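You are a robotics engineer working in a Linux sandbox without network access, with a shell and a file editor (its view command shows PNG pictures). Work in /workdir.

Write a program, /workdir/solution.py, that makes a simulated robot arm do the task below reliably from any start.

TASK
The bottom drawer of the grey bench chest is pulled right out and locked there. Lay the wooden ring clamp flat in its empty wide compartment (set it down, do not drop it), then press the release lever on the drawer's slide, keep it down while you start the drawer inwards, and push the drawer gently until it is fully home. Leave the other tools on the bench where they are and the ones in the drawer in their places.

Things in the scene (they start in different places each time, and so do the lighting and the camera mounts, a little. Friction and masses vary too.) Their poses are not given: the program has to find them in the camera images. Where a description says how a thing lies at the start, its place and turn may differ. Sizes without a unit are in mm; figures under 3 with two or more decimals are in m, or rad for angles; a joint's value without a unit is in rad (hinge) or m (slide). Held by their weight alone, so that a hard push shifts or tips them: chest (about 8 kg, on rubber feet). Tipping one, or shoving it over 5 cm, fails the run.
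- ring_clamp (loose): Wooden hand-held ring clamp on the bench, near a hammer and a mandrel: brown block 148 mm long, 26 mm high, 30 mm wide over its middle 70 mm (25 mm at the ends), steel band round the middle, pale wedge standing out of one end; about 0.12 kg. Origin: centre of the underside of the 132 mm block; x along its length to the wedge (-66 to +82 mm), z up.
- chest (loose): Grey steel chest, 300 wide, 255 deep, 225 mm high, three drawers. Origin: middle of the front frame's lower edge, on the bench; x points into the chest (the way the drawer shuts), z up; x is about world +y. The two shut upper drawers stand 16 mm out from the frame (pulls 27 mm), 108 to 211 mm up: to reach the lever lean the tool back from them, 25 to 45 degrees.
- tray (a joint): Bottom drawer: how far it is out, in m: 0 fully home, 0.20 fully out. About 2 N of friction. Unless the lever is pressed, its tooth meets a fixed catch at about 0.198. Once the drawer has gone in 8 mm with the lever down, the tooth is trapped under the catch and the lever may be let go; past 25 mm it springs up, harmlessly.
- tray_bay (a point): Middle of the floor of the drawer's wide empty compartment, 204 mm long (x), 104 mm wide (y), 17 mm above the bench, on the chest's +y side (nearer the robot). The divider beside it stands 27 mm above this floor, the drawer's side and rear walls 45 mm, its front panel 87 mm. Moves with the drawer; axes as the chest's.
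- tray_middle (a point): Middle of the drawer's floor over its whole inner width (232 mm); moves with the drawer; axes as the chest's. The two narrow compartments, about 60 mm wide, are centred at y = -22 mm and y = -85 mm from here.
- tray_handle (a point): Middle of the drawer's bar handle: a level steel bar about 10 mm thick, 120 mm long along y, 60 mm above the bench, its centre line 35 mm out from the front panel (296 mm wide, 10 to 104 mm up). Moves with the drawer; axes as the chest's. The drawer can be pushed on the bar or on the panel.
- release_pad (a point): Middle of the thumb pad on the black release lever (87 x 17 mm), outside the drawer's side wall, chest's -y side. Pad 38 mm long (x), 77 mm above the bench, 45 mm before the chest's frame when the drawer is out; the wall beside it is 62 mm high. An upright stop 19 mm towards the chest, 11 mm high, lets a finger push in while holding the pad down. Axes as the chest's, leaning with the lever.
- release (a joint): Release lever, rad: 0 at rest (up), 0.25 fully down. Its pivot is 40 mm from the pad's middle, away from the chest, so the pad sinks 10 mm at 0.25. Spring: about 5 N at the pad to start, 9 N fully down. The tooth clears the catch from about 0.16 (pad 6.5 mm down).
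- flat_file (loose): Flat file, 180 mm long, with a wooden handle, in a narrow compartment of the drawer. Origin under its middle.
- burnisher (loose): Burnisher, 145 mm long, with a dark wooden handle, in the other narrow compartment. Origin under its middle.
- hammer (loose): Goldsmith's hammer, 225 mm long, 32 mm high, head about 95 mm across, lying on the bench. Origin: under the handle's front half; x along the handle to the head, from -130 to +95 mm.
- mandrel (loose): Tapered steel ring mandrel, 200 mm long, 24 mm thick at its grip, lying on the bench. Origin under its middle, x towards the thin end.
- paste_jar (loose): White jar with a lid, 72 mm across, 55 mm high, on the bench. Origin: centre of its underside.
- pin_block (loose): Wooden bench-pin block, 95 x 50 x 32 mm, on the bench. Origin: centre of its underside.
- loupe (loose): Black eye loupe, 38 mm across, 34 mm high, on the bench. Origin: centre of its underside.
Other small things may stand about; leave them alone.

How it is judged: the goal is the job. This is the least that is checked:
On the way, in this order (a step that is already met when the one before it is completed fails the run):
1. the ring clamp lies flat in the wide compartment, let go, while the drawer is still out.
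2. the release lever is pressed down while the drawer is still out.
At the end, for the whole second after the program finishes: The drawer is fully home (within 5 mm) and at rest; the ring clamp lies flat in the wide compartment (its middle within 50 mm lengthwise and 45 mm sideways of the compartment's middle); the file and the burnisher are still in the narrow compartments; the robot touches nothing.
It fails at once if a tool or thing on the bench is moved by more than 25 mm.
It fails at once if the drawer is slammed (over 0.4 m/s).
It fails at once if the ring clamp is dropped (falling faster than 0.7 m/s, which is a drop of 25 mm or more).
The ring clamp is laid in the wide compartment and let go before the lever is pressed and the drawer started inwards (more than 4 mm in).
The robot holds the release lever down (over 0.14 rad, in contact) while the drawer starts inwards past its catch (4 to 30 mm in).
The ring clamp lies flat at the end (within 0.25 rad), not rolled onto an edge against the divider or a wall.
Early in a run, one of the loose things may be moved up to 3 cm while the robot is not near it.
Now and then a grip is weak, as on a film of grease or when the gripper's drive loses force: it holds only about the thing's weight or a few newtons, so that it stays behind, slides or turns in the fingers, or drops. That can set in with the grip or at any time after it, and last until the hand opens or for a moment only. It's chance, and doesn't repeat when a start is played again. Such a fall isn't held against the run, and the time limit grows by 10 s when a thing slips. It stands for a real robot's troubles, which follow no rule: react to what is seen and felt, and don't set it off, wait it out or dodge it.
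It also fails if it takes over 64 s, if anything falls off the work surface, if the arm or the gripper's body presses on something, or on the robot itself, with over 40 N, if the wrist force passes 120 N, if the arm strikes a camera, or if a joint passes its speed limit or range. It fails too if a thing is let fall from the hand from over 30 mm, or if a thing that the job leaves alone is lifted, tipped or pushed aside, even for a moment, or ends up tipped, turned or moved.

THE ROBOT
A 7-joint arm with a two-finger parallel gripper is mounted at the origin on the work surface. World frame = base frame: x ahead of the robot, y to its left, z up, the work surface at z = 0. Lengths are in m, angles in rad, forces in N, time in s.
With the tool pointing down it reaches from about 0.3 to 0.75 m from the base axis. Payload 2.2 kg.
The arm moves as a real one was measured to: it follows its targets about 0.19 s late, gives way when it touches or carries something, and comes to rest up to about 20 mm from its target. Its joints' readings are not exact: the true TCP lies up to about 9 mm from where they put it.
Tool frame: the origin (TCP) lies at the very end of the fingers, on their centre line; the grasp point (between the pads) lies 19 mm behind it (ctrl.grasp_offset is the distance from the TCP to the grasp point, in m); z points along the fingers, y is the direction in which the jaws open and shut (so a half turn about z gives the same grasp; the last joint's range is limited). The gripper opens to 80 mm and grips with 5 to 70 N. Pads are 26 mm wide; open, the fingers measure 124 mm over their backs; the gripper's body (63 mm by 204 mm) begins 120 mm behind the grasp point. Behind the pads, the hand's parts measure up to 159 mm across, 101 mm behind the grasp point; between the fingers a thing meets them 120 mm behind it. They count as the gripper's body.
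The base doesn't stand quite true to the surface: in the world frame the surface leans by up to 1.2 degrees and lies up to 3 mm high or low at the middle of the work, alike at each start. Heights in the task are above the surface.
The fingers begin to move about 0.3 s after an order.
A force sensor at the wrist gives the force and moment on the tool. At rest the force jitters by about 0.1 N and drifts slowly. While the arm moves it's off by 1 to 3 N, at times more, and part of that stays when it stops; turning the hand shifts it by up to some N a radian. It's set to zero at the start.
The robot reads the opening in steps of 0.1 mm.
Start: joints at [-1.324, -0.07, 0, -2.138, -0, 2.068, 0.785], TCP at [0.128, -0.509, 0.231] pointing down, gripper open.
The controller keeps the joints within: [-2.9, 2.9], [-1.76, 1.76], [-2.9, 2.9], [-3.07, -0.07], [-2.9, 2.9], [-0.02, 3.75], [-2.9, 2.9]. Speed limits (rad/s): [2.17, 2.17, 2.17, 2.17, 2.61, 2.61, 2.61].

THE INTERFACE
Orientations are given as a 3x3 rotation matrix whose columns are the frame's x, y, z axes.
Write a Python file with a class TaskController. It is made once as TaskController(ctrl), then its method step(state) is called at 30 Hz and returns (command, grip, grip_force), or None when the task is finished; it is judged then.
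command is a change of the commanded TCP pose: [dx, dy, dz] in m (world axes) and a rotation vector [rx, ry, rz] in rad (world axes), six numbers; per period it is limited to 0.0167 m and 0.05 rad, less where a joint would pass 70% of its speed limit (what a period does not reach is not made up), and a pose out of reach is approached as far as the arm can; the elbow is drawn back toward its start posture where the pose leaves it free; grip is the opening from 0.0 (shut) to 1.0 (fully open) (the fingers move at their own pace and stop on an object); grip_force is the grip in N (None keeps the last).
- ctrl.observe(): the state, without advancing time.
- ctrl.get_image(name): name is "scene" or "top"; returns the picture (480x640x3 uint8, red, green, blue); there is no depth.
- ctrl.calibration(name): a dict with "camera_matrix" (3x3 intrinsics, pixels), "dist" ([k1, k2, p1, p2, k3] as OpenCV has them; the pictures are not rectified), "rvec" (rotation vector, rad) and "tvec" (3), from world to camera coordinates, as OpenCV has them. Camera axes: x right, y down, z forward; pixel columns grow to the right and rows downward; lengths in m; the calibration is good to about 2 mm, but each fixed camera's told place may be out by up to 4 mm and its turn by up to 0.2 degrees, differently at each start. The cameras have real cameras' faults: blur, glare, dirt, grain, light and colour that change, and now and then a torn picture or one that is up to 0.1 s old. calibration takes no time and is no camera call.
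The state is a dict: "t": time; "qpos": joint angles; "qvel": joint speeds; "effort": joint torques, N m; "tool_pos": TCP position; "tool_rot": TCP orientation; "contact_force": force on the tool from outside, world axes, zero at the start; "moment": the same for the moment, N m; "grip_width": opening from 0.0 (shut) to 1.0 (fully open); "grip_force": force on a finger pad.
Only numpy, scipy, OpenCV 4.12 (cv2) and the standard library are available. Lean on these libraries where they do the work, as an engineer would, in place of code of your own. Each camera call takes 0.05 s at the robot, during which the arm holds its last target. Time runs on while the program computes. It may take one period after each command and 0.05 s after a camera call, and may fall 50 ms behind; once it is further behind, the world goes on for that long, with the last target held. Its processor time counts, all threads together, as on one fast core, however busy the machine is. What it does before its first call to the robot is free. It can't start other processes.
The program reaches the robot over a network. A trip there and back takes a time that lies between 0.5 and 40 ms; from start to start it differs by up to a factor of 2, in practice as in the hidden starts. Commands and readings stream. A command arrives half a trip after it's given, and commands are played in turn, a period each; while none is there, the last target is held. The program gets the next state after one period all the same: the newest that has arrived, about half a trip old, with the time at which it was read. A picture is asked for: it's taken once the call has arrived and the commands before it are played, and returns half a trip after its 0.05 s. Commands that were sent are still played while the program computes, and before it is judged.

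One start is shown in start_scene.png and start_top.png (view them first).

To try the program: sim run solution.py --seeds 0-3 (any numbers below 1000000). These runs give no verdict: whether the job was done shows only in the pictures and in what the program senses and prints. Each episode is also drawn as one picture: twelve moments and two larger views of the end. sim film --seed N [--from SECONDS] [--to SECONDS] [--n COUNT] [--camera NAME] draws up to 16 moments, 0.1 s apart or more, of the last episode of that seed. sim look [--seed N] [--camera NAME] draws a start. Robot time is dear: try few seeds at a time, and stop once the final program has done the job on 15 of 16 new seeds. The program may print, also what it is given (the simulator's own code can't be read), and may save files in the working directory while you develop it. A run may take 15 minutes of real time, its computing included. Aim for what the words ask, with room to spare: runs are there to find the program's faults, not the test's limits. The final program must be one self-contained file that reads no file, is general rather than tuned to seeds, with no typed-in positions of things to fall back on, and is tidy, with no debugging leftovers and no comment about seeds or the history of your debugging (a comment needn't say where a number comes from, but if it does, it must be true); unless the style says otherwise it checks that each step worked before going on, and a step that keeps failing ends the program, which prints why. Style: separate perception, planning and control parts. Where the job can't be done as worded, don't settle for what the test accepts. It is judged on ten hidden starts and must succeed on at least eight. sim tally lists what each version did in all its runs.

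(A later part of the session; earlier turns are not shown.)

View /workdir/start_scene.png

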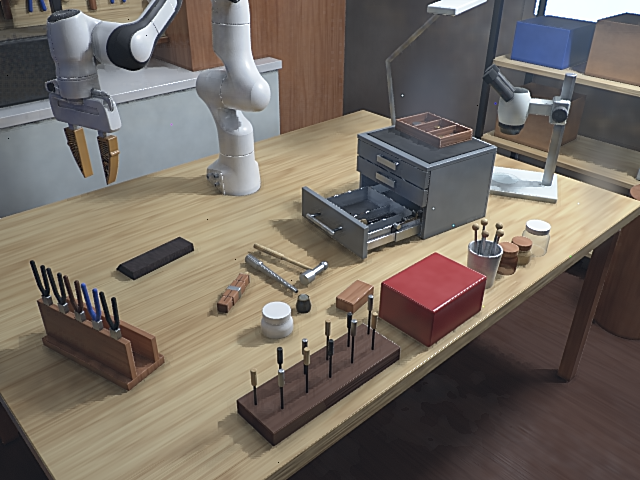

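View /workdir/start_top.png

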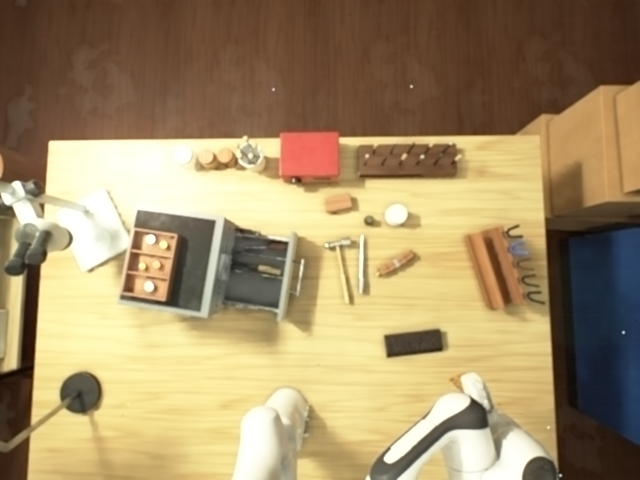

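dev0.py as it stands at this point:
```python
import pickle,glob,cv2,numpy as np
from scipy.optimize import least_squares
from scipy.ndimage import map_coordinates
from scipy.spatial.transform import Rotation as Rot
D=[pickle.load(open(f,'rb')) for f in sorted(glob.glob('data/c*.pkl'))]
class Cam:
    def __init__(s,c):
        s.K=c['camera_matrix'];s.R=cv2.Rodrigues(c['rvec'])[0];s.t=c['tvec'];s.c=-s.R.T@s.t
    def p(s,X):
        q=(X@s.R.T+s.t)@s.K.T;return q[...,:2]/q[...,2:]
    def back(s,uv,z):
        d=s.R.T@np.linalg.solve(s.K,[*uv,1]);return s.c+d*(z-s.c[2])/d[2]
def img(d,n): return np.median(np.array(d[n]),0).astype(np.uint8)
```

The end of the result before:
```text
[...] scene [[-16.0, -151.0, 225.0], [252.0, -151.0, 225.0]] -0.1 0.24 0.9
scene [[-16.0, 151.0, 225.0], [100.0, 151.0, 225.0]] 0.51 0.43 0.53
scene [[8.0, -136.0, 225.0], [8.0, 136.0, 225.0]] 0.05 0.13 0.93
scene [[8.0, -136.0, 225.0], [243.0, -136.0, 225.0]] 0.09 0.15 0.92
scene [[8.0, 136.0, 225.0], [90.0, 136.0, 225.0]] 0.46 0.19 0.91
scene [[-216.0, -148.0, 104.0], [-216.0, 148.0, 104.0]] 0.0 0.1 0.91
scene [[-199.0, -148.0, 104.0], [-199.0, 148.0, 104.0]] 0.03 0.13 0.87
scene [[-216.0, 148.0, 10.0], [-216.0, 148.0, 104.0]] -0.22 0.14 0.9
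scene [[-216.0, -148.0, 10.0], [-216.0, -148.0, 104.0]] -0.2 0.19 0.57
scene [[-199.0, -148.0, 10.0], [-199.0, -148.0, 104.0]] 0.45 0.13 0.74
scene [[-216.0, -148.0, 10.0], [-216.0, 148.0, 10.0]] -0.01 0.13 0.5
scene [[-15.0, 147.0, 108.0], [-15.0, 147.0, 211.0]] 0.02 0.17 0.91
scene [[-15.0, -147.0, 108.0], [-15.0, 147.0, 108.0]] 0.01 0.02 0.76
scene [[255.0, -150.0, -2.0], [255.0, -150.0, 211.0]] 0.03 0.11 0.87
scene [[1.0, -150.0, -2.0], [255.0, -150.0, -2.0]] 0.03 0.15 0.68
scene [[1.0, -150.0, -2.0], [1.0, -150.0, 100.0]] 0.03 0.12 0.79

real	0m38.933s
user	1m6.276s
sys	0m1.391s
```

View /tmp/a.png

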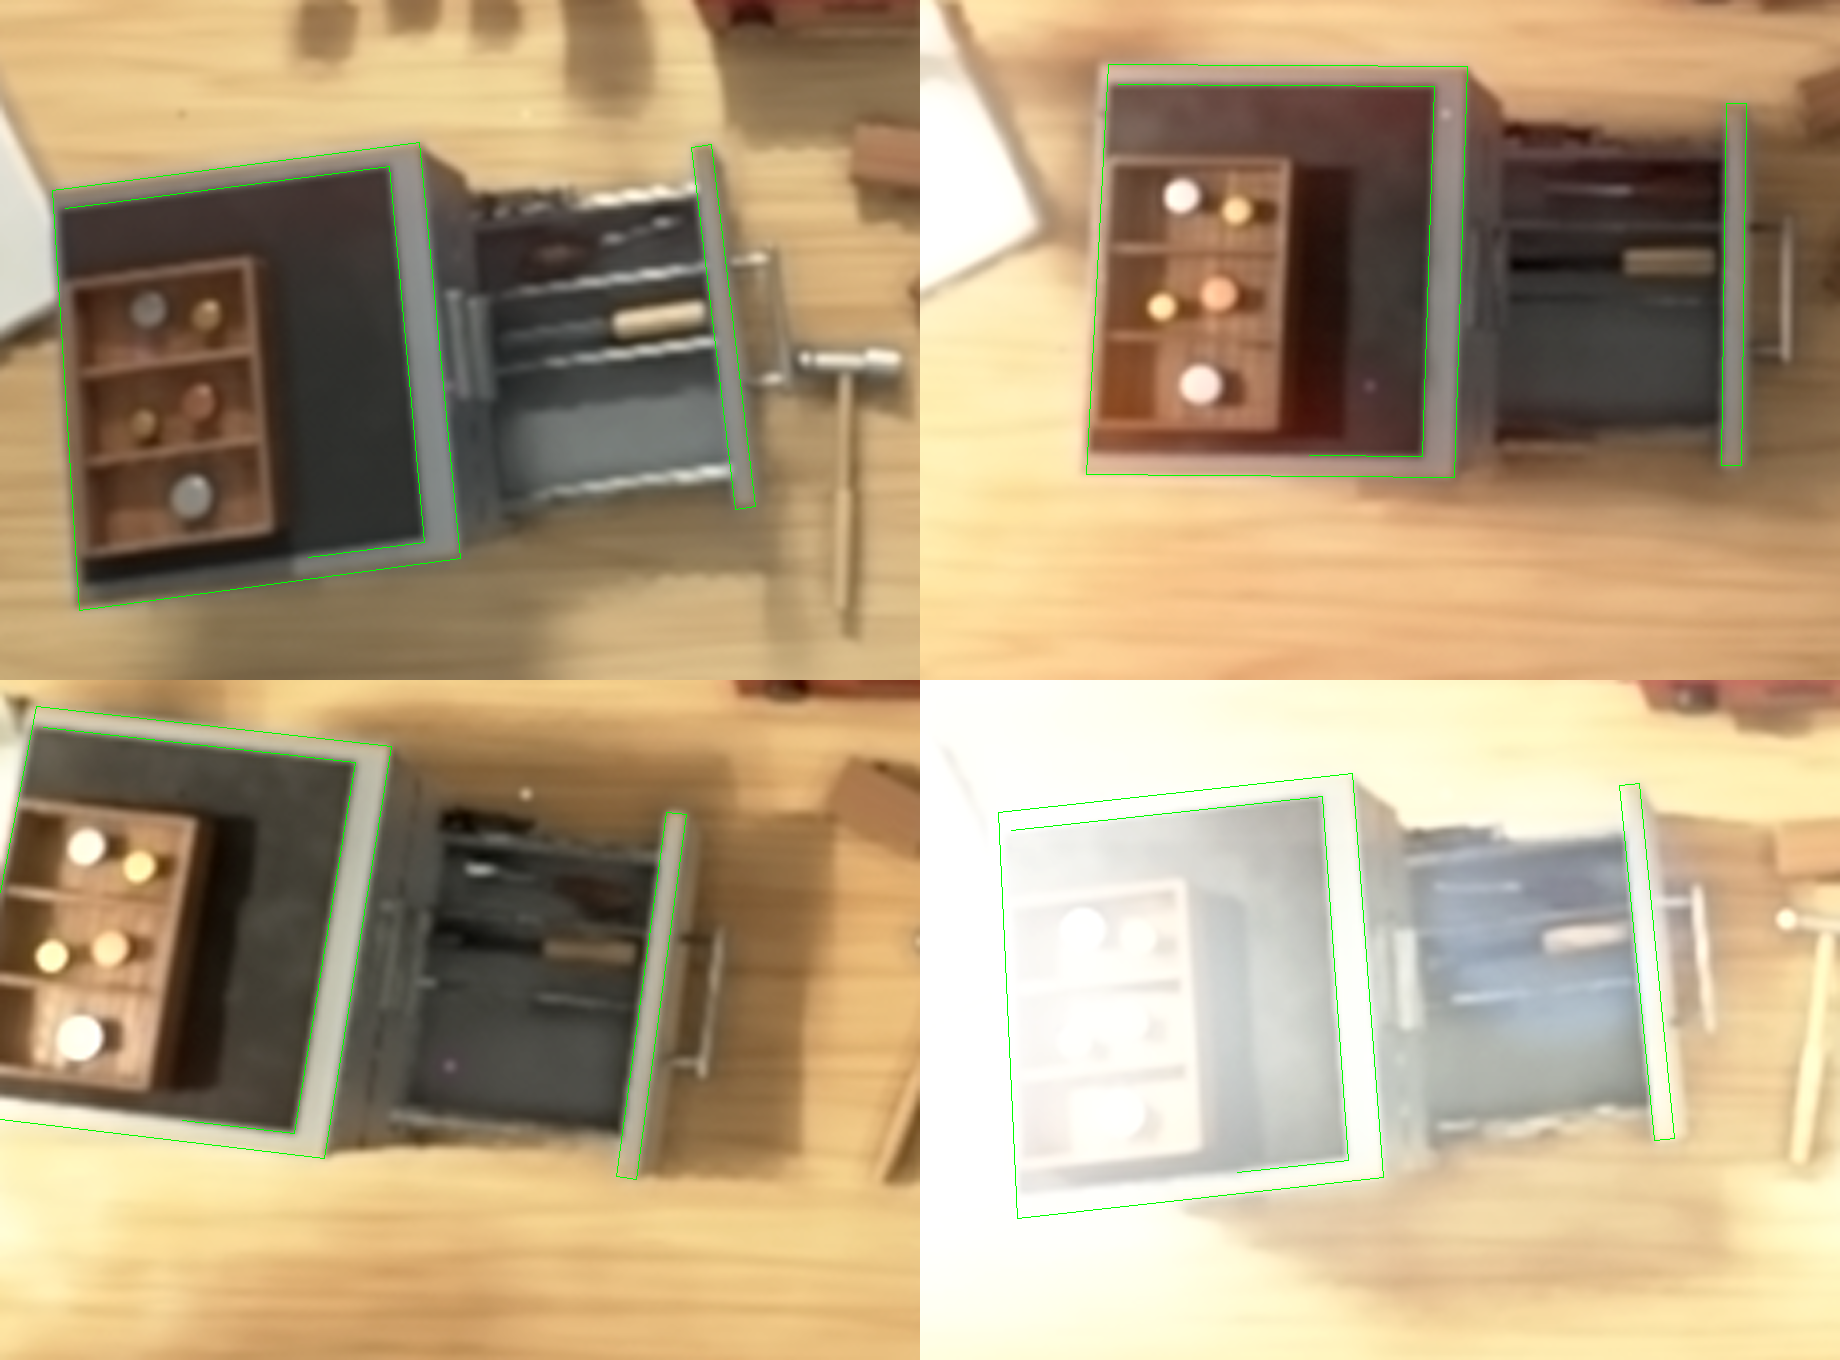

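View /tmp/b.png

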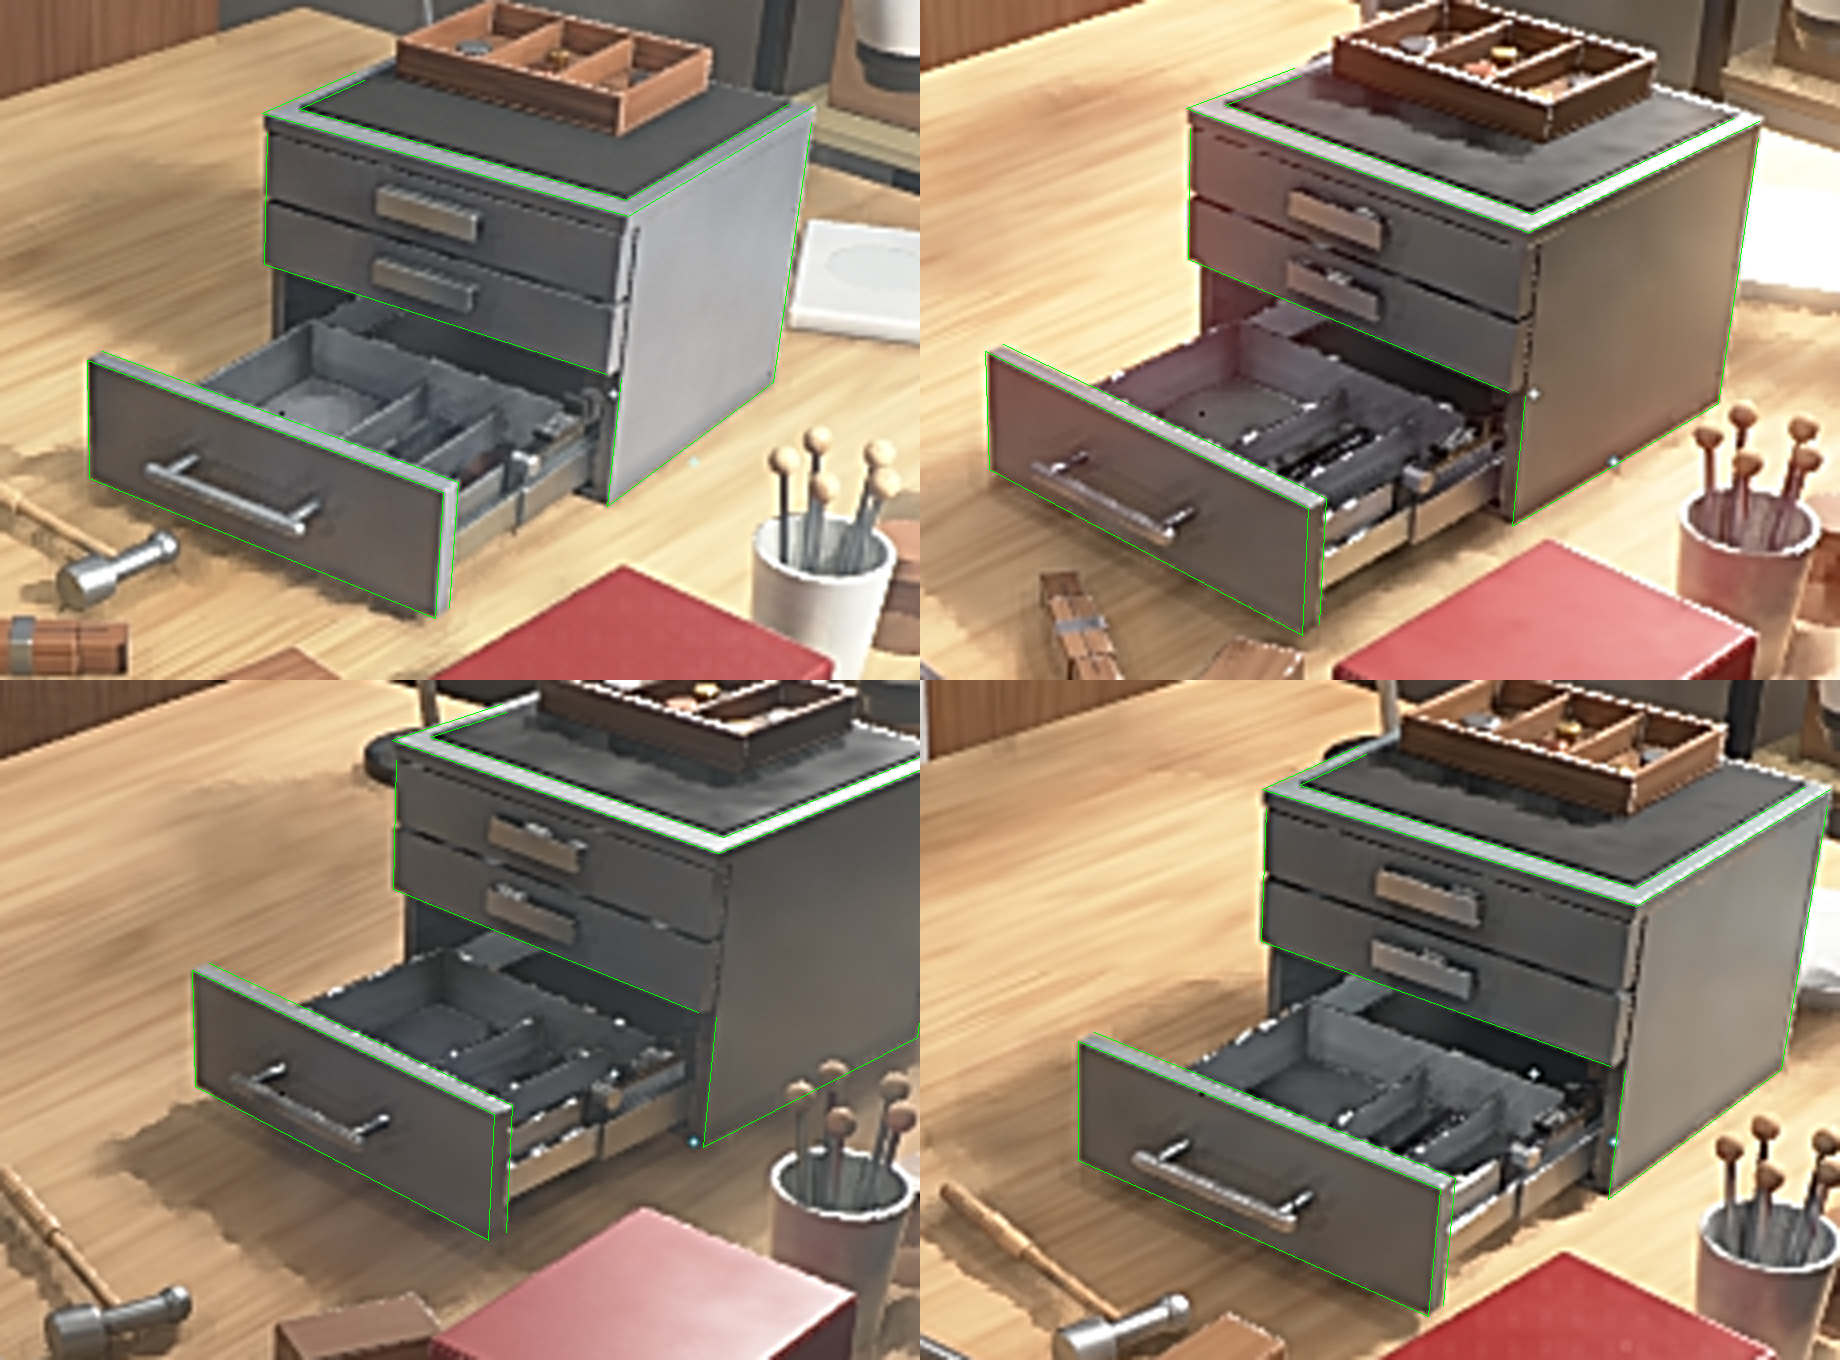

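```bash
cd /workdir; cat > probe.py <<'E'
import numpy as np, pickle
from scipy.spatial.transform import Rotation as Rot
def ori(yaw,lean=0):
    return Rot.from_rotvec([0,0,yaw]).as_matrix()@Rot.from_rotvec([0,-lean,0]).as_matrix()@np.diag([1.,-1,-1])
class TaskController:
    def __init__(s, ctrl):
        s.c=ctrl;s.st=ctrl.observe();s.p=s.st['tool_pos'].copy();s.R=s.st['tool_rot'].copy();s.g=1.;s.log=[];s.shots=[];s.gen=s.run()
    def move(s,p,R,T):
        p0=s.p.copy();rv=Rot.from_matrix(R@s.R.T).as_rotvec();n=int(T*30);u=np.linspace(0,1,n+1);u=u*u*(3-2*u)
        for du in np.diff(u): yield np.r_[(np.array(p)-p0)*du,rv*du]
    def wait(s,T):
        for i in range(int(T*30)): yield np.zeros(6)
    def shot(s):
        s.shots.append(dict(st=s.st,top=[s.c.get_image('top') for i in range(1)],scene=[s.c.get_image('scene') for i in range(3)]))
    def touch(s):
        f0=s.st['contact_force'][2]
        while s.st['contact_force'][2]-f0<8 and s.p[2]>-.04: yield np.r_[0,0,-.02/30,0,0,0]
        yield from s.wait(.6);print('touch',s.p,s.st['tool_pos'],s.st['contact_force']);s.shot()
    def run(s):
        yield from s.move([.55,-.45,.3],ori(-.6),2);yield from s.wait(1);s.shot();s.g=0
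        yield from s.wait(1.5);s.shot()
        yield from s.move([.55,-.45,.3],ori(.97),1.5);yield from s.wait(.7);s.shot()
        for xy in([.36,-.5],[.56,-.33],[.32,-.03],[.68,-.02]):
            yield from s.move([*xy,.2],ori(0),1.7)
            yield from s.move([*xy,.03],ori(0),1.2);yield from s.wait(.7)
            yield from s.touch()
            yield from s.move([*xy,.2],ori(0),1)
        R=ori(1.684,.6)
        yield from s.move([.625,.13,.16],R,2.5);yield from s.wait(.7);s.shot()
        yield from s.move([.62,.17,.11],R,1);yield from s.wait(1);s.shot()
        for d in([.005,0,0],[-.01,0,0],[0,-.005,0],[0,0,.005]):
            yield from s.move(s.p+d,R,.3);yield from s.wait(.9)
        pickle.dump(dict(log=s.log,shots=s.shots,cal={n:s.c.calibration(n) for n in('top','scene')}),open('/workdir/data/probe.pkl','wb'))
    def step(s,st):
        s.st=st;c=next(s.gen,None)
        if c is None: return None
        s.p=s.p+c[:3];s.R=Rot.from_rotvec(c[3:]).as_matrix()@s.R;s.log.append((st,s.p.copy(),s.R.copy()))
        return c,s.g,20
E
python3 - <<'E'
from dev0 import *
im=img(D[0],'top')[...,::-1].copy();c=Cam(D[0]['cal']['top'])
for xy in([.36,-.5],[.56,-.33],[.32,-.03],[.68,-.02]): cv2.circle(im,tuple(c.p(np.r_[xy,0]).astype(int).tolist()),8,(255,0,0),1)
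cv2.imwrite('/tmp/a.png',cv2.resize(im,None,fx=2,fy=2))
E
```

View /tmp/a.png

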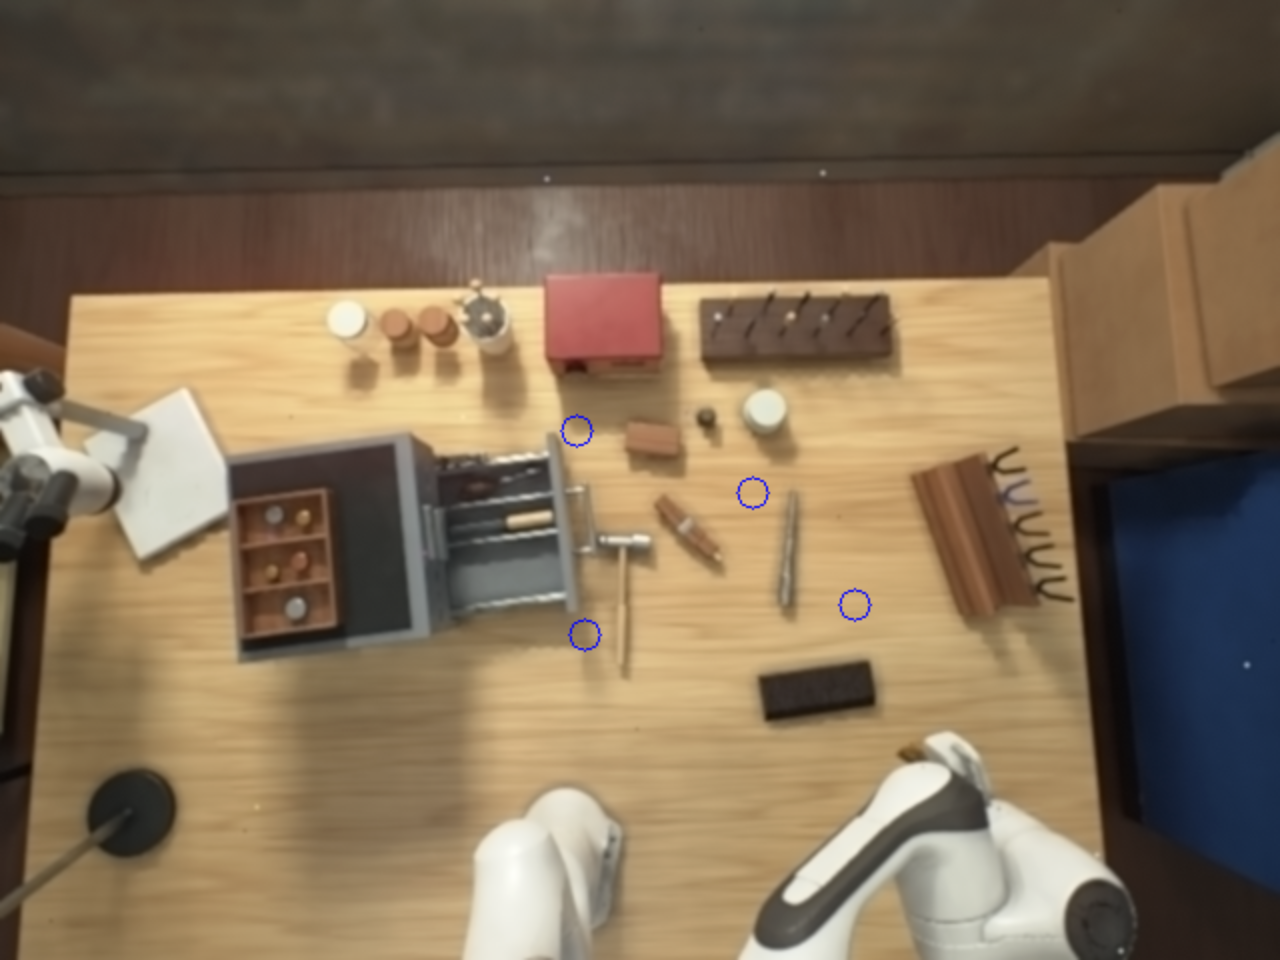

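```bash
cd /workdir; sed -i 's/\[.32,-.03\],\[.68,-.02\]/[.29,-.045],[.68,-.05]/; s/\[.62,.17,.11\]/[.62,.16,.11]/' probe.py; time sim run probe.py --seeds 0; python3 - <<'E'
from dev0 import *
np.set_printoptions(suppress=True,precision=1,linewidth=170)
d=pickle.load(open('data/probe.pkl','rb'))
for st,p,R in d['log'][::9]:
    print('%.2f'%st['t'],p*1000,(st['tool_pos']-p)*1000,np.degrees(Rot.from_matrix(st['tool_rot']@R.T).as_rotvec()),st['contact_force'],round(st['grip_width'],3))
E
```

```text
seed 0: ran (51.15 s, 0.06 s of it while the program computed)
  peaks (forces smoothed over 0.04 s; joint_speed as a share of its limit): {'wrist_N': 13.48, 'joint_speed': 0.56}
  printed:
    touch [ 0.36 -0.5  -0.02] [ 0.35673949 -0.49783109 -0.00300728] [-7.9098757  -0.56435886  9.72936915]
    touch [ 0.56       -0.33       -0.01866667] [ 0.55694691 -0.32803378 -0.00120718] [-8.14714612 -0.81380898 10.04838571]
    touch [ 0.29       -0.045      -0.01066667] [ 0.28492638 -0.04485541 -0.00322858] [-10.07318339  -1.7565076   12.54075527]
    touch [ 0.68       -0.05       -0.01733333] [ 6.75850526e-01 -5.22701335e-02  6.16045666e-04] [-8.68135501 -2.77050874 10.37506675]
seed 0 drawn, picture: /workdir/pics/film_13_0.png
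1 run
0.00 [ 128.4 -508.2  229.1] [-0.3 -0.  -0.1] [ 0.  0. -0.] [0. 0. 0.] 1.0
0.28 [ 159.3 -504.   234.3] [-29.8  -4.   -5.2] [ 0.   0.  -2.9] [-0.7 -0.8 -0.1] 1.0
0.58 [ 228.2 -494.5  245.9] [-62.9  -6.8 -13.3] [-0.4 -0.  -5.7] [-2.4  0.2 -0.9] 1.0
0.88 [ 318.  -482.1  261. ] [-77.7  -7.7 -14.6] [-1.  -0.3 -7. ] [-2.2 -0.4 -0.7] 1.0
1.18 [ 411.5 -469.1  276.7] [-78.3  -4.  -14.1] [-0.6 -1.  -7.4] [-1.7 -0.2 -0.2] 1.0
1.48 [ 491.8 -458.   290.2] [-67.9  -0.  -11.8] [-0.4 -1.  -6.4] [-2.3  0.2  0.2] 1.0
1.78 [ 541.7 -451.1  298.6] [-42.8   3.9  -8. ] [-0.3 -0.8 -4.7] [-3.9  0.2 -0.2] 1.0
2.08 [ 550. -450.  300.] [-5.4  7.7 -4. ] [ 0.1 -0.7 -1.4] [-3.1 -0.4 -0. ] 1.0
2.38 [ 550. -450.  300.] [ 1.5  2.3 -4.4] [ 0.  -0.7 -0.8] [-3.9 -0.8 -0.6] 1.0
2.68 [ 550. -450.  300.] [ 0.  -0.7 -3.2] [-0.5 -0.4 -0.7] [-3.6 -0.5 -0.3] 1.0
2.98 [ 550. -450.  300.] [-0.8 -2.1 -3.5] [-0.9  0.  -0.6] [-3.5 -0.6 -0.1] 1.0
3.61 [ 550. -450.  300.] [-1.1 -2.8 -3.6] [-1.   0.1 -0.6] [-3.6 -0.4 -0.4] 1.0
3.91 [ 550. -450.  300.] [-1.  -2.8 -3.7] [-1.   0.1 -0.6] [-3.5 -0.5 -0.4] 0.722
4.21 [ 550. -450.  300.] [-0.9 -2.8 -3.8] [-1.   0.1 -0.6] [-3.6 -0.5 -0.3] 0.35
4.51 [ 550. -450.  300.] [-0.9 -2.8 -3.9] [-1.   0.1 -0.6] [-3.6 -0.5 -0.3] 0.015
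4.81 [ 550. -450.  300.] [-0.8 -2.9 -3.9] [-1.   0.1 -0.8] [-3.7 -0.5 -0.3] 0.005
5.43 [ 550. -450.  300.] [-0.8 -2.9 -3.9] [ -1.    0.  -10.5] [-3.8 -0.7 -0.3] 0.005
5.73 [ 550. -450.  300.] [-0.7 -2.9 -3.8] [ -1.   -0.1 -20.6] [-4.3 -1.8  0.5] 0.005
6.03 [ 550. -450.  300.] [ 1.8  0.7 -3.4] [ -0.4  -0.4 -24. ] [-5.7 -3.  -0.1] 0.005
6.33 [ 550. -450.  300.] [ 2.1  1.8 -2.7] [  0.1  -0.6 -20.1] [-6.7 -5.7  0.2] 0.005
6.63 [ 550. -450.  300.] [ 2.3  2.  -2.9] [ 0.2 -0.6 -8.2] [-6.  -7.  -0.3] 0.005
6.93 [ 550. -450.  300.] [ 2.5  1.9 -2.8] [ 0.1 -0.6 -2.1] [-5.7 -7.4 -0.1] 0.005
7.23 [ 550. -450.  300.] [ 2.3  1.7 -2.8] [ 0.1 -0.6 -1.6] [-5.5 -7.2 -0.4] 0.005
7.87 [ 540.2 -452.6  294.9] [10.3  1.9  2. ] [-0.2 -0.3  1.3] [-5.1 -7.3 -0.2] 0.005
8.17 [ 505.6 -461.7  276.6] [33.1  3.5 13. ] [0.  0.5 8.6] [-6.  -7.3  0.3] 0.005
8.47 [ 457.8 -474.3  251.5] [48.9  2.5 16.7] [ 0.   1.  12.3] [-6.1 -6.6 -0.1] 0.005
8.77 [ 409.3 -487.   225.9] [46.2  0.4 17.8] [ 0.2  1.2 12.5] [-5.1 -5.3 -0.2] 0.005
9.07 [ 372.6 -496.7  206.6] [32.  -1.  11.6] [0.3 1.4 9.5] [-6.9 -4.6  0.2] 0.005
9.37 [ 360.  -500.   199.6] [ 8.9 -3.8  0.5] [0.4 1.4 3.3] [-6.3 -3.2 -0.4] 0.005
9.67 [ 360.  -500.   167.9] [-0.7 -3.9 25.3] [0.3 1.3 0.4] [-5.6 -3.3  1. ] 0.005
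9.97 [ 360.  -500.   107.9] [-3.  -0.8 54.6] [-0.   1.   0.1] [-7.  -2.6  0.1] 0.005
10.27 [ 360.  -500.    51.5] [-4.4  0.7 47.6] [0.  1.1 0.1] [-6.5 -3.1 -0.5] 0.005
10.57 [ 360. -500.   30.] [-5.   1.5 14.2] [0.1 1.3 0.1] [-5.7 -3.1 -0.5] 0.005
10.87 [ 360. -500.   30.] [-5.2  1.6 -2.8] [0.3 1.3 0.1] [-6.  -2.9  0.5] 0.005
11.17 [ 360. -500.   30.] [-4.6  1.5 -2.7] [0.2 1.2 0. ] [-6.  -2.8 -0. ] 0.005
11.47 [ 360.  -500.    25.3] [-4.3  1.6  1.9] [0.3 1.1 0. ] [-6.  -2.8 -0.2] 0.005
11.77 [ 360.  -500.    19.3] [-3.7  1.4  7. ] [0.3 1.  0. ] [-5.9 -3.   0.1] 0.005
12.07 [ 360.  -500.    13.3] [-3.6  1.6  6.8] [0.3 0.9 0. ] [-5.6 -3.  -0.3] 0.005
12.37 [ 360.  -500.     7.3] [-3.4  1.7  6.5] [0.4 0.9 0. ] [-5.9 -2.5 -0. ] 0.005
12.67 [ 360.  -500.     1.3] [-3.4  1.9  6.6] [ 0.4  0.9 -0. ] [-5.9 -2.9 -0.1] 0.005
12.97 [ 360.  -500.    -4.7] [-3.3  2.1  6.6] [ 0.4  0.8 -0. ] [-5.5 -3.1  0.3] 0.005
13.27 [ 360.  -500.   -10.7] [-3.3  2.2  8. ] [ 0.4  0.8 -0. ] [-6.8 -1.6  4.9] 0.005
13.57 [ 360.  -500.   -16.7] [-3.3  2.2 14. ] [ 0.4  0.8 -0.1] [-7.2 -1.5  5.7] 0.005
13.87 [ 360. -500.  -20.] [-3.3  2.2 17. ] [ 0.4  0.7 -0.1] [-7.7 -0.7  9.4] 0.005
14.17 [ 360. -500.  -20.] [-3.3  2.1 17. ] [ 0.5  0.7 -0.1] [-7.8 -0.5  9.8] 0.005
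14.80 [ 360.  -500.    -9.3] [-3.3  2.2  6.3] [ 0.5  0.7 -0.1] [-7.9 -0.6  9.7] 0.005
15.10 [ 360.  -500.    68.1] [ -1.9   0.8 -68. ] [ 0.2  0.5 -0.2] [-6.2 -2.1 -1.3] 0.005
15.40 [ 360.  -500.   161.4] [  4.7  -5.8 -92.5] [-0.2 -0.1 -0.2] [-5.4 -3.3 -0.3] 0.005
15.70 [ 360.2 -499.8  200. ] [  4.5  -4.3 -28.8] [-0.5 -0.7 -0.2] [-5.7 -2.7  1.3] 0.005
16.00 [ 380.1 -483.   200. ] [-15.  -17.7   0.4] [-0.5 -0.9 -0.3] [-6.3 -3.  -0. ] 0.005
16.30 [ 422.6 -446.8  200. ] [-34.  -35.   -0.9] [-0.1 -1.1 -0.4] [-6.2 -3.9 -0.5] 0.005
16.60 [ 474.7 -402.5  200. ] [-38.8 -36.9  -1. ] [ 0.2 -1.3 -0.4] [-6.1 -3.3 -0.2] 0.005
16.90 [ 523.1 -361.4  200. ] [-38.2 -29.1  -2. ] [ 0.3 -1.2 -0.3] [-4.9 -2.7 -0.3] 0.005
17.20 [ 554.6 -334.6  200. ] [-24.8 -16.   -1.9] [ 0.3 -1.2 -0.2] [-5.3 -3.  -0.5] 0.005
17.50 [ 560.  -330.   194.2] [-2.9  1.8  3.2] [ 0.3 -1.2 -0.3] [-5.4 -2.4 -0.4] 0.005
17.80 [ 560.  -330.   149.5] [-0.5  4.8 39.7] [ 0.8 -0.6 -0.3] [-5.7 -2.8  1. ] 0.005
18.10 [ 560.  -330.    87.1] [-0.7  3.7 55.5] [ 1.2 -0.2 -0.5] [-6.4 -3.2  0.4] 0.005
18.40 [ 560.  -330.    38.9] [-1.5  4.5 38. ] [ 1.4  0.  -0.5] [-5.7 -2.5 -0.1] 0.005
18.70 [ 560. -330.   30.] [-2.   5.   3.2] [ 1.5  0.2 -0.5] [-5.5 -3.  -1. ] 0.005
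19.00 [ 560. -330.   30.] [-2.   4.4 -2.9] [ 1.3  0.2 -0.5] [-5.6 -3.1 -0.1] 0.005
19.30 [ 560.  -330.    29.3] [-2.2  3.9 -2.4] [ 1.2  0.3 -0.4] [-5.8 -2.8 -0. ] 0.005
19.60 [ 560.  -330.    23.3] [-2.3  3.3  3.6] [ 1.   0.4 -0.4] [-5.5 -2.6 -0.1] 0.005
19.90 [ 560.  -330.    17.3] [-2.3  2.7  7.1] [ 0.9  0.4 -0.4] [-6.  -2.8  0.1] 0.005
20.20 [ 560.  -330.    11.3] [-2.5  2.5  6.2] [ 0.8  0.4 -0.4] [-5.7 -2.8  0.1] 0.005
20.50 [ 560.  -330.     5.3] [-2.7  2.3  6.3] [ 0.7  0.5 -0.4] [-5.7 -2.9 -0.1] 0.005
20.80 [ 560.  -330.    -0.7] [-2.9  2.1  6.3] [ 0.7  0.5 -0.4] [-5.9 -2.8  0.2] 0.005
21.10 [ 560.  -330.    -6.7] [-3.2  2.   6.3] [ 0.6  0.5 -0.4] [-5.7 -2.6  0.6] 0.005
21.40 [ 560.  -330.   -12.7] [-3.1  2.  11.8] [ 0.5  0.5 -0.3] [-7.1 -1.7  5.1] 0.005
21.70 [ 560.  -330.   -18.7] [-3.1  2.  17.6] [ 0.5  0.6 -0.3] [-7.8 -1.4  7.9] 0.005
22.00 [ 560.  -330.   -18.7] [-3.1  2.  17.5] [ 0.5  0.6 -0.3] [-8.2 -0.9  9.9] 0.005
22.30 [ 560.  -330.   -18.7] [-3.1  2.  17.5] [ 0.4  0.6 -0.3] [-8.2 -0.8 10.1] 0.005
22.93 [ 560.  -330.    28.6] [ -2.9   1.9 -29.5] [ 0.4  0.6 -0.2] [-8.3 -0.7  6.8] 0.005
23.23 [ 560. -330.  123.] [  2.8  -3.3 -95.9] [-0.2 -0.1 -0.3] [-6.5 -2.5 -2.1] 0.005
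23.52 [ 560.  -330.   193.9] [  5.   -6.6 -62.4] [-0.8 -0.3 -0.4] [-5.2 -2.  -0.6] 0.005
23.82 [ 549.7 -319.1  200. ] [ 12.2 -15.6  -1.9] [-1.1 -0.6 -0.4] [-5.1 -2.8  1.6] 0.005
24.12 [ 503.7 -270.5  200. ] [ 46.9 -51.1  -6.3] [-0.4  0.6 -0.1] [-4.7 -3.3 -0.8] 0.005
24.43 [ 436.9 -200.1  200. ] [ 69.1 -71.6  -5.7] [0.1 1.6 0. ] [-5.3 -3.8  0.7] 0.005
24.73 [ 367.2 -126.4  200. ] [ 70.1 -69.7  -1.2] [0.5 2.1 0.1] [-7.1 -2.8  0.3] 0.005
25.02 [312.3 -68.5 200. ] [ 56.6 -53.1  -0.7] [0.2 1.6 0.2] [-5.7 -2.9 -0.6] 0.005
25.32 [290. -45. 200.] [ 24.4 -23.2  -1.2] [-0.3  1.2  0.1] [-6.8 -2.3  0.1] 0.005
25.62 [290.  -45.  173.4] [ 2.9 -7.1 24.5] [-0.8  0.2 -0. ] [-6.1 -2.8  0.6] 0.005
25.93 [290. -45. 115.] [-3.  -7.2 54.8] [-0.6  0.4 -0.3] [-5.9 -2.9  0.7] 0.005
26.23 [290.  -45.   56.6] [-3.5 -7.  53.5] [-0.6 -0.2 -0.3] [-6.3 -3.  -0. ] 0.005
26.52 [290. -45.  30.] [-4.5 -5.2 25.6] [-0.5 -0.1 -0.2] [-5.8 -2.2 -1. ] 0.005
26.82 [290. -45.  30.] [-7.6 -2.1 -0.1] [-0.   0.9 -0.1] [-6.2 -3.  -0.6] 0.005
27.12 [290. -45.  30.] [-6.7 -1.9 -0.5] [ 0.   0.9 -0.1] [-5.7 -2.8 -0.2] 0.005
27.43 [290. -45.  26.] [-6.6 -1.9  3.6] [ 0.   0.8 -0.1] [-5.7 -2.7 -0.1] 0.005
27.73 [290. -45.  20.] [-4.8 -1.9  7.8] [-0.1  0.6 -0. ] [-6.  -2.7 -0.1] 0.005
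28.02 [290. -45.  14.] [-4.7 -1.2  7.6] [0.  0.6 0. ] [-5.7 -2.7  0.1] 0.005
28.32 [290. -45.   8.] [-4.7 -0.6  7.5] [0.1 0.6 0.1] [-5.8 -2.7  0.2] 0.005
28.62 [290. -45.   2.] [-4.7 -0.1  7.6] [0.1 0.5 0.1] [-5.5 -2.8 -0.3] 0.005
28.93 [290. -45.  -4.] [-5.   0.   7.6] [0.1 0.5 0. ] [-5.7 -2.8  0.1] 0.005
29.23 [290. -45. -10.] [-5.4  0.2  7.6] [ 0.2  0.5 -0.1] [-6.  -3.2  0.4] 0.005
29.52 [290.  -45.  -10.7] [-5.1  0.1  7.4] [ 0.1  0.4 -0.1] [-10.1  -1.7  12.4] 0.005
29.82 [290.  -45.  -10.7] [-5.1  0.1  7.4] [ 0.1  0.4 -0.2] [-10.1  -1.7  12.6] 0.005
30.45 [290.  -45.   26.3] [ -4.9   0.1 -29.4] [ 0.1  0.4 -0.2] [-10.8  -1.5  10.7] 0.005
30.75 [290.  -45.  115.6] [ -2.6   0.3 -91.7] [ 0.4  1.9 -0.2] [-6.9 -2.3 -1.6] 0.005
31.05 [290.  -45.  189.8] [  5.9   0.1 -69.1] [ 0.3  1.5 -0.6] [-5.4 -2.7  0.2] 0.005
31.35 [300.5 -45.1 200. ] [-5.4  3.3 -8.4] [ 0.2 -0.6 -0.8] [-5.8 -2.7  1.6] 0.005
31.65 [362.  -45.9 200. ] [-59.9   2.9  -0.5] [ 0.1 -0.8 -0.6] [-6.9 -2.4 -0.3] 0.005
31.95 [456.4 -47.1 200. ] [-95.2  -0.3   6.8] [ 0.1 -1.5 -0.7] [-7.3 -2.9 -0.4] 0.005
32.25 [557.9 -48.4 200. ] [-102.2    0.1    8.7] [ 0.  -1.  -0.5] [-5.4 -2.6 -1. ] 0.005
32.55 [640.9 -49.5 200. ] [-78.9   0.8   4.1] [ 0.2 -1.6 -0.3] [-5.6 -2.7 -0.1] 0.005
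32.85 [679.6 -50.  200. ] [-38.3   3.4  -0.4] [ 0.7 -1.2 -0.2] [-5.2 -3.1 -0.5] 0.005
33.15 [680.  -50.  178.5] [-3.1  2.5 16. ] [ 1.  -0.9 -0.3] [-4.6 -2.6  0. ] 0.005
33.45 [680.  -50.  122.1] [-3.7  2.  50.7] [ 0.9  0.3 -0.3] [-5.9 -2.2  1.1] 0.005
33.75 [680.  -50.   62.1] [-3.   2.1 50.4] [ 1.   0.6 -0.4] [-5.2 -3.1 -0.7] 0.005
34.05 [680.  -50.   30.4] [-4.3  2.3 22.2] [ 1.1  0.8 -0.5] [-5.5 -2.8 -0.3] 0.005
34.35 [680. -50.  30.] [-4.7  1.9 -3.1] [ 0.9  0.9 -0.5] [-5.4 -2.8 -0.5] 0.005
34.65 [680. -50.  30.] [-4.1  1.2 -3.3] [ 0.7  0.8 -0.5] [-5.6 -2.8  0.4] 0.005
34.95 [680.  -50.   26.7] [-4.2  0.3 -0.2] [ 0.4  0.8 -0.4] [-5.6 -2.8  0.1] 0.005
35.25 [680.  -50.   20.7] [-3.9 -0.6  5.6] [ 0.2  0.8 -0.4] [-5.8 -2.9  0.4] 0.005
35.55 [680.  -50.   14.7] [-3.8 -1.1  6.5] [ 0.   0.8 -0.4] [-5.7 -3.1  0.2] 0.005
35.85 [680.  -50.    8.7] [-3.9 -1.6  5.9] [-0.1  0.8 -0.4] [-6.1 -2.6  0.1] 0.005
36.15 [680.  -50.    2.7] [-4.  -2.   6.1] [-0.2  0.8 -0.3] [-5.9 -2.7  0.2] 0.005
36.45 [680.  -50.   -3.3] [-4.2 -2.3  6. ] [-0.3  0.8 -0.3] [-6.  -2.9 -0.1] 0.005
36.75 [680.  -50.   -9.3] [-4.1 -2.3 10.4] [-0.3  0.8 -0.4] [-7.4 -2.7  4.7] 0.005
37.05 [680.  -50.  -15.3] [-4.1 -2.3 16.2] [-0.4  0.8 -0.4] [-7.8 -2.6  7.1] 0.005
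37.35 [680.  -50.  -17.3] [-4.1 -2.3 18. ] [-0.4  0.8 -0.5] [-8.7 -2.6  9.9] 0.005
37.65 [680.  -50.  -17.3] [-4.1 -2.3 18. ] [-0.4  0.8 -0.6] [-8.6 -2.7 10.3] 0.005
38.27 [680.  -50.    5.3] [-4.1 -2.3 -4.6] [-0.4  0.8 -0.6] [-8.8 -2.8 10.5] 0.005
38.58 [680.  -50.   91.3] [  0.1  -2.7 -82. ] [-0.4  0.1 -0.6] [-6.  -2.6 -2.1] 0.005
38.88 [680.  -50.  177.4] [  7.   -4.4 -82. ] [-0.7 -0.5 -0.8] [-6.2 -2.6  0.3] 0.005
39.17 [679.7 -49.2 199.8] [  4.   -4.8 -13.9] [-1.  -0.8 -1.5] [-6.7 -2.3  1.2] 0.005
39.48 [676.2 -37.7 197.3] [  6.2 -14.3   1.7] [-2.5  0.8 -6.5] [-6.1 -2.6  0.1] 0.005
39.77 [669.5 -15.6 192.3] [ 10.5 -24.5  -1.3] [ -4.1   3.5 -11.3] [-6.2 -4.1 -0.1] 0.005
40.08 [660.6  13.4 185.9] [ 14.2 -27.2  -0.8] [ -4.8   4.7 -14.2] [-6.8 -4.2 -0.4] 0.005
40.38 [650.9  45.4 178.8] [ 12.7 -29.5   0.4] [ -4.9   5.4 -15.4] [-6.4 -5.5 -0.3] 0.005
40.67 [641.3  76.8 171.8] [ 10.  -28.7   0.3] [ -4.8   5.6 -14.9] [-5.4 -8.1 -1.8] 0.005
40.98 [633.  103.9 165.8] [  8.7 -27.2   1.9] [ -4.8   3.9 -13.4] [-4.6 -8.9 -1.9] 0.005
41.27 [627.2 122.8 161.6] [  1.1 -21.1  -2.4] [-4.3  2.9 -9.8] [-3.5 -8.6 -2.7] 0.005
41.58 [625. 130. 160.] [ -1.9 -11.2  -5.4] [-2.9  1.5 -4.5] [-3.2 -8.8 -2.4] 0.005
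41.88 [625. 130. 160.] [-1.8 -6.2 -6.7] [-1.9  0.6 -1.5] [-2.8 -8.8 -2.6] 0.005
42.17 [625. 130. 160.] [-1.4 -5.4 -5.7] [-1.7  0.4 -1.2] [-2.7 -9.  -2.8] 0.005
42.81 [624.5 133.1 154.8] [-0.9 -7.8 -0.1] [-1.5  0.4 -1.2] [-2.8 -8.9 -2.7] 0.005
43.11 [622.5 145.  135. ] [ -0.5 -15.8  15.6] [-1.1  0.8 -1. ] [-2.9 -8.9 -2.2] 0.005
43.41 [620.5 156.9 115.2] [ -1.8 -13.5  17.2] [-0.5  1.5 -0.4] [-3.  -8.9 -2.8] 0.005
43.71 [620. 160. 110.] [-3.4 -4.5  2.7] [-0.5  1.6 -0.3] [-2.8 -8.7 -3.1] 0.005
44.01 [620. 160. 110.] [-3.6 -2.5 -0.8] [-0.4  1.6 -0.3] [-2.8 -9.  -2.5] 0.005
44.31 [620. 160. 110.] [-3.3 -3.2 -1. ] [-0.4  1.6 -0.3] [-2.9 -8.8 -2.7] 0.005
44.61 [620. 160. 110.] [-3.3 -2.9 -1.4] [-0.4  1.6 -0.3] [-3.  -8.9 -2.7] 0.005
45.24 [625. 160. 110.] [-8.3 -3.1 -1.8] [-0.4  1.6 -0.3] [-3.1 -9.  -2.7] 0.005
45.54 [625. 160. 110.] [-7.6 -3.6 -1.8] [-0.5  1.5 -0.4] [-3.  -9.  -2.9] 0.005
45.84 [625. 160. 110.] [-7.4 -3.8 -1.8] [-0.6  1.5 -0.4] [-3.1 -8.9 -2.7] 0.005
46.14 [625. 160. 110.] [-7.3 -3.8 -2. ] [-0.6  1.5 -0.4] [-3.1 -8.7 -2.7] 0.005
46.44 [615. 160. 110.] [ 2.8 -3.5 -1.9] [-0.5  1.5 -0.4] [-3.  -8.7 -2.8] 0.005
46.74 [615. 160. 110.] [ 0.4 -1.9 -3.5] [-0.2  1.6 -0.3] [-3.2 -8.8 -2.7] 0.005
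47.04 [615. 160. 110.] [ 0.1 -2.  -3.8] [-0.1  1.7 -0.3] [-2.8 -8.8 -2.6] 0.005
47.34 [615. 160. 110.] [ 0.2 -2.  -4. ] [-0.1  1.7 -0.3] [-2.9 -8.7 -2.6] 0.005
47.64 [615. 155. 110.] [ 0.3  2.5 -4.3] [-0.2  1.6 -0.3] [-2.8 -8.6 -2.6] 0.005
47.94 [615. 155. 110.] [ 1.1 -2.  -5.2] [-0.3  1.5 -0.4] [-2.6 -8.7 -2.6] 0.005
48.24 [615. 155. 110.] [ 1.2 -2.1 -5.2] [-0.3  1.5 -0.4] [-2.8 -8.7 -2.5] 0.005
48.54 [615. 155. 110.] [ 1.2 -2.  -5.1] [-0.3  1.5 -0.4] [-2.8 -8.7 -2.6] 0.005
48.84 [615. 155. 115.] [  1.3  -2.1 -10. ] [-0.2  1.5 -0.4] [-2.8 -8.6 -2.6] 0.005
49.14 [615. 155. 115.] [ 2.7 -2.4 -6.5] [-0.3  1.1 -0.4] [-3.3 -8.5 -2.4] 0.005
49.44 [615. 155. 115.] [ 2.9 -2.5 -6.1] [-0.3  1.1 -0.4] [-3.  -8.7 -2.4] 0.005
49.74 [615. 155. 115.] [ 2.9 -2.5 -6.2] [-0.4  1.1 -0.5] [-2.9 -8.6 -2.7] 0.005

real	2m28.369s
user	0m0.069s
sys	0m0.020s
```

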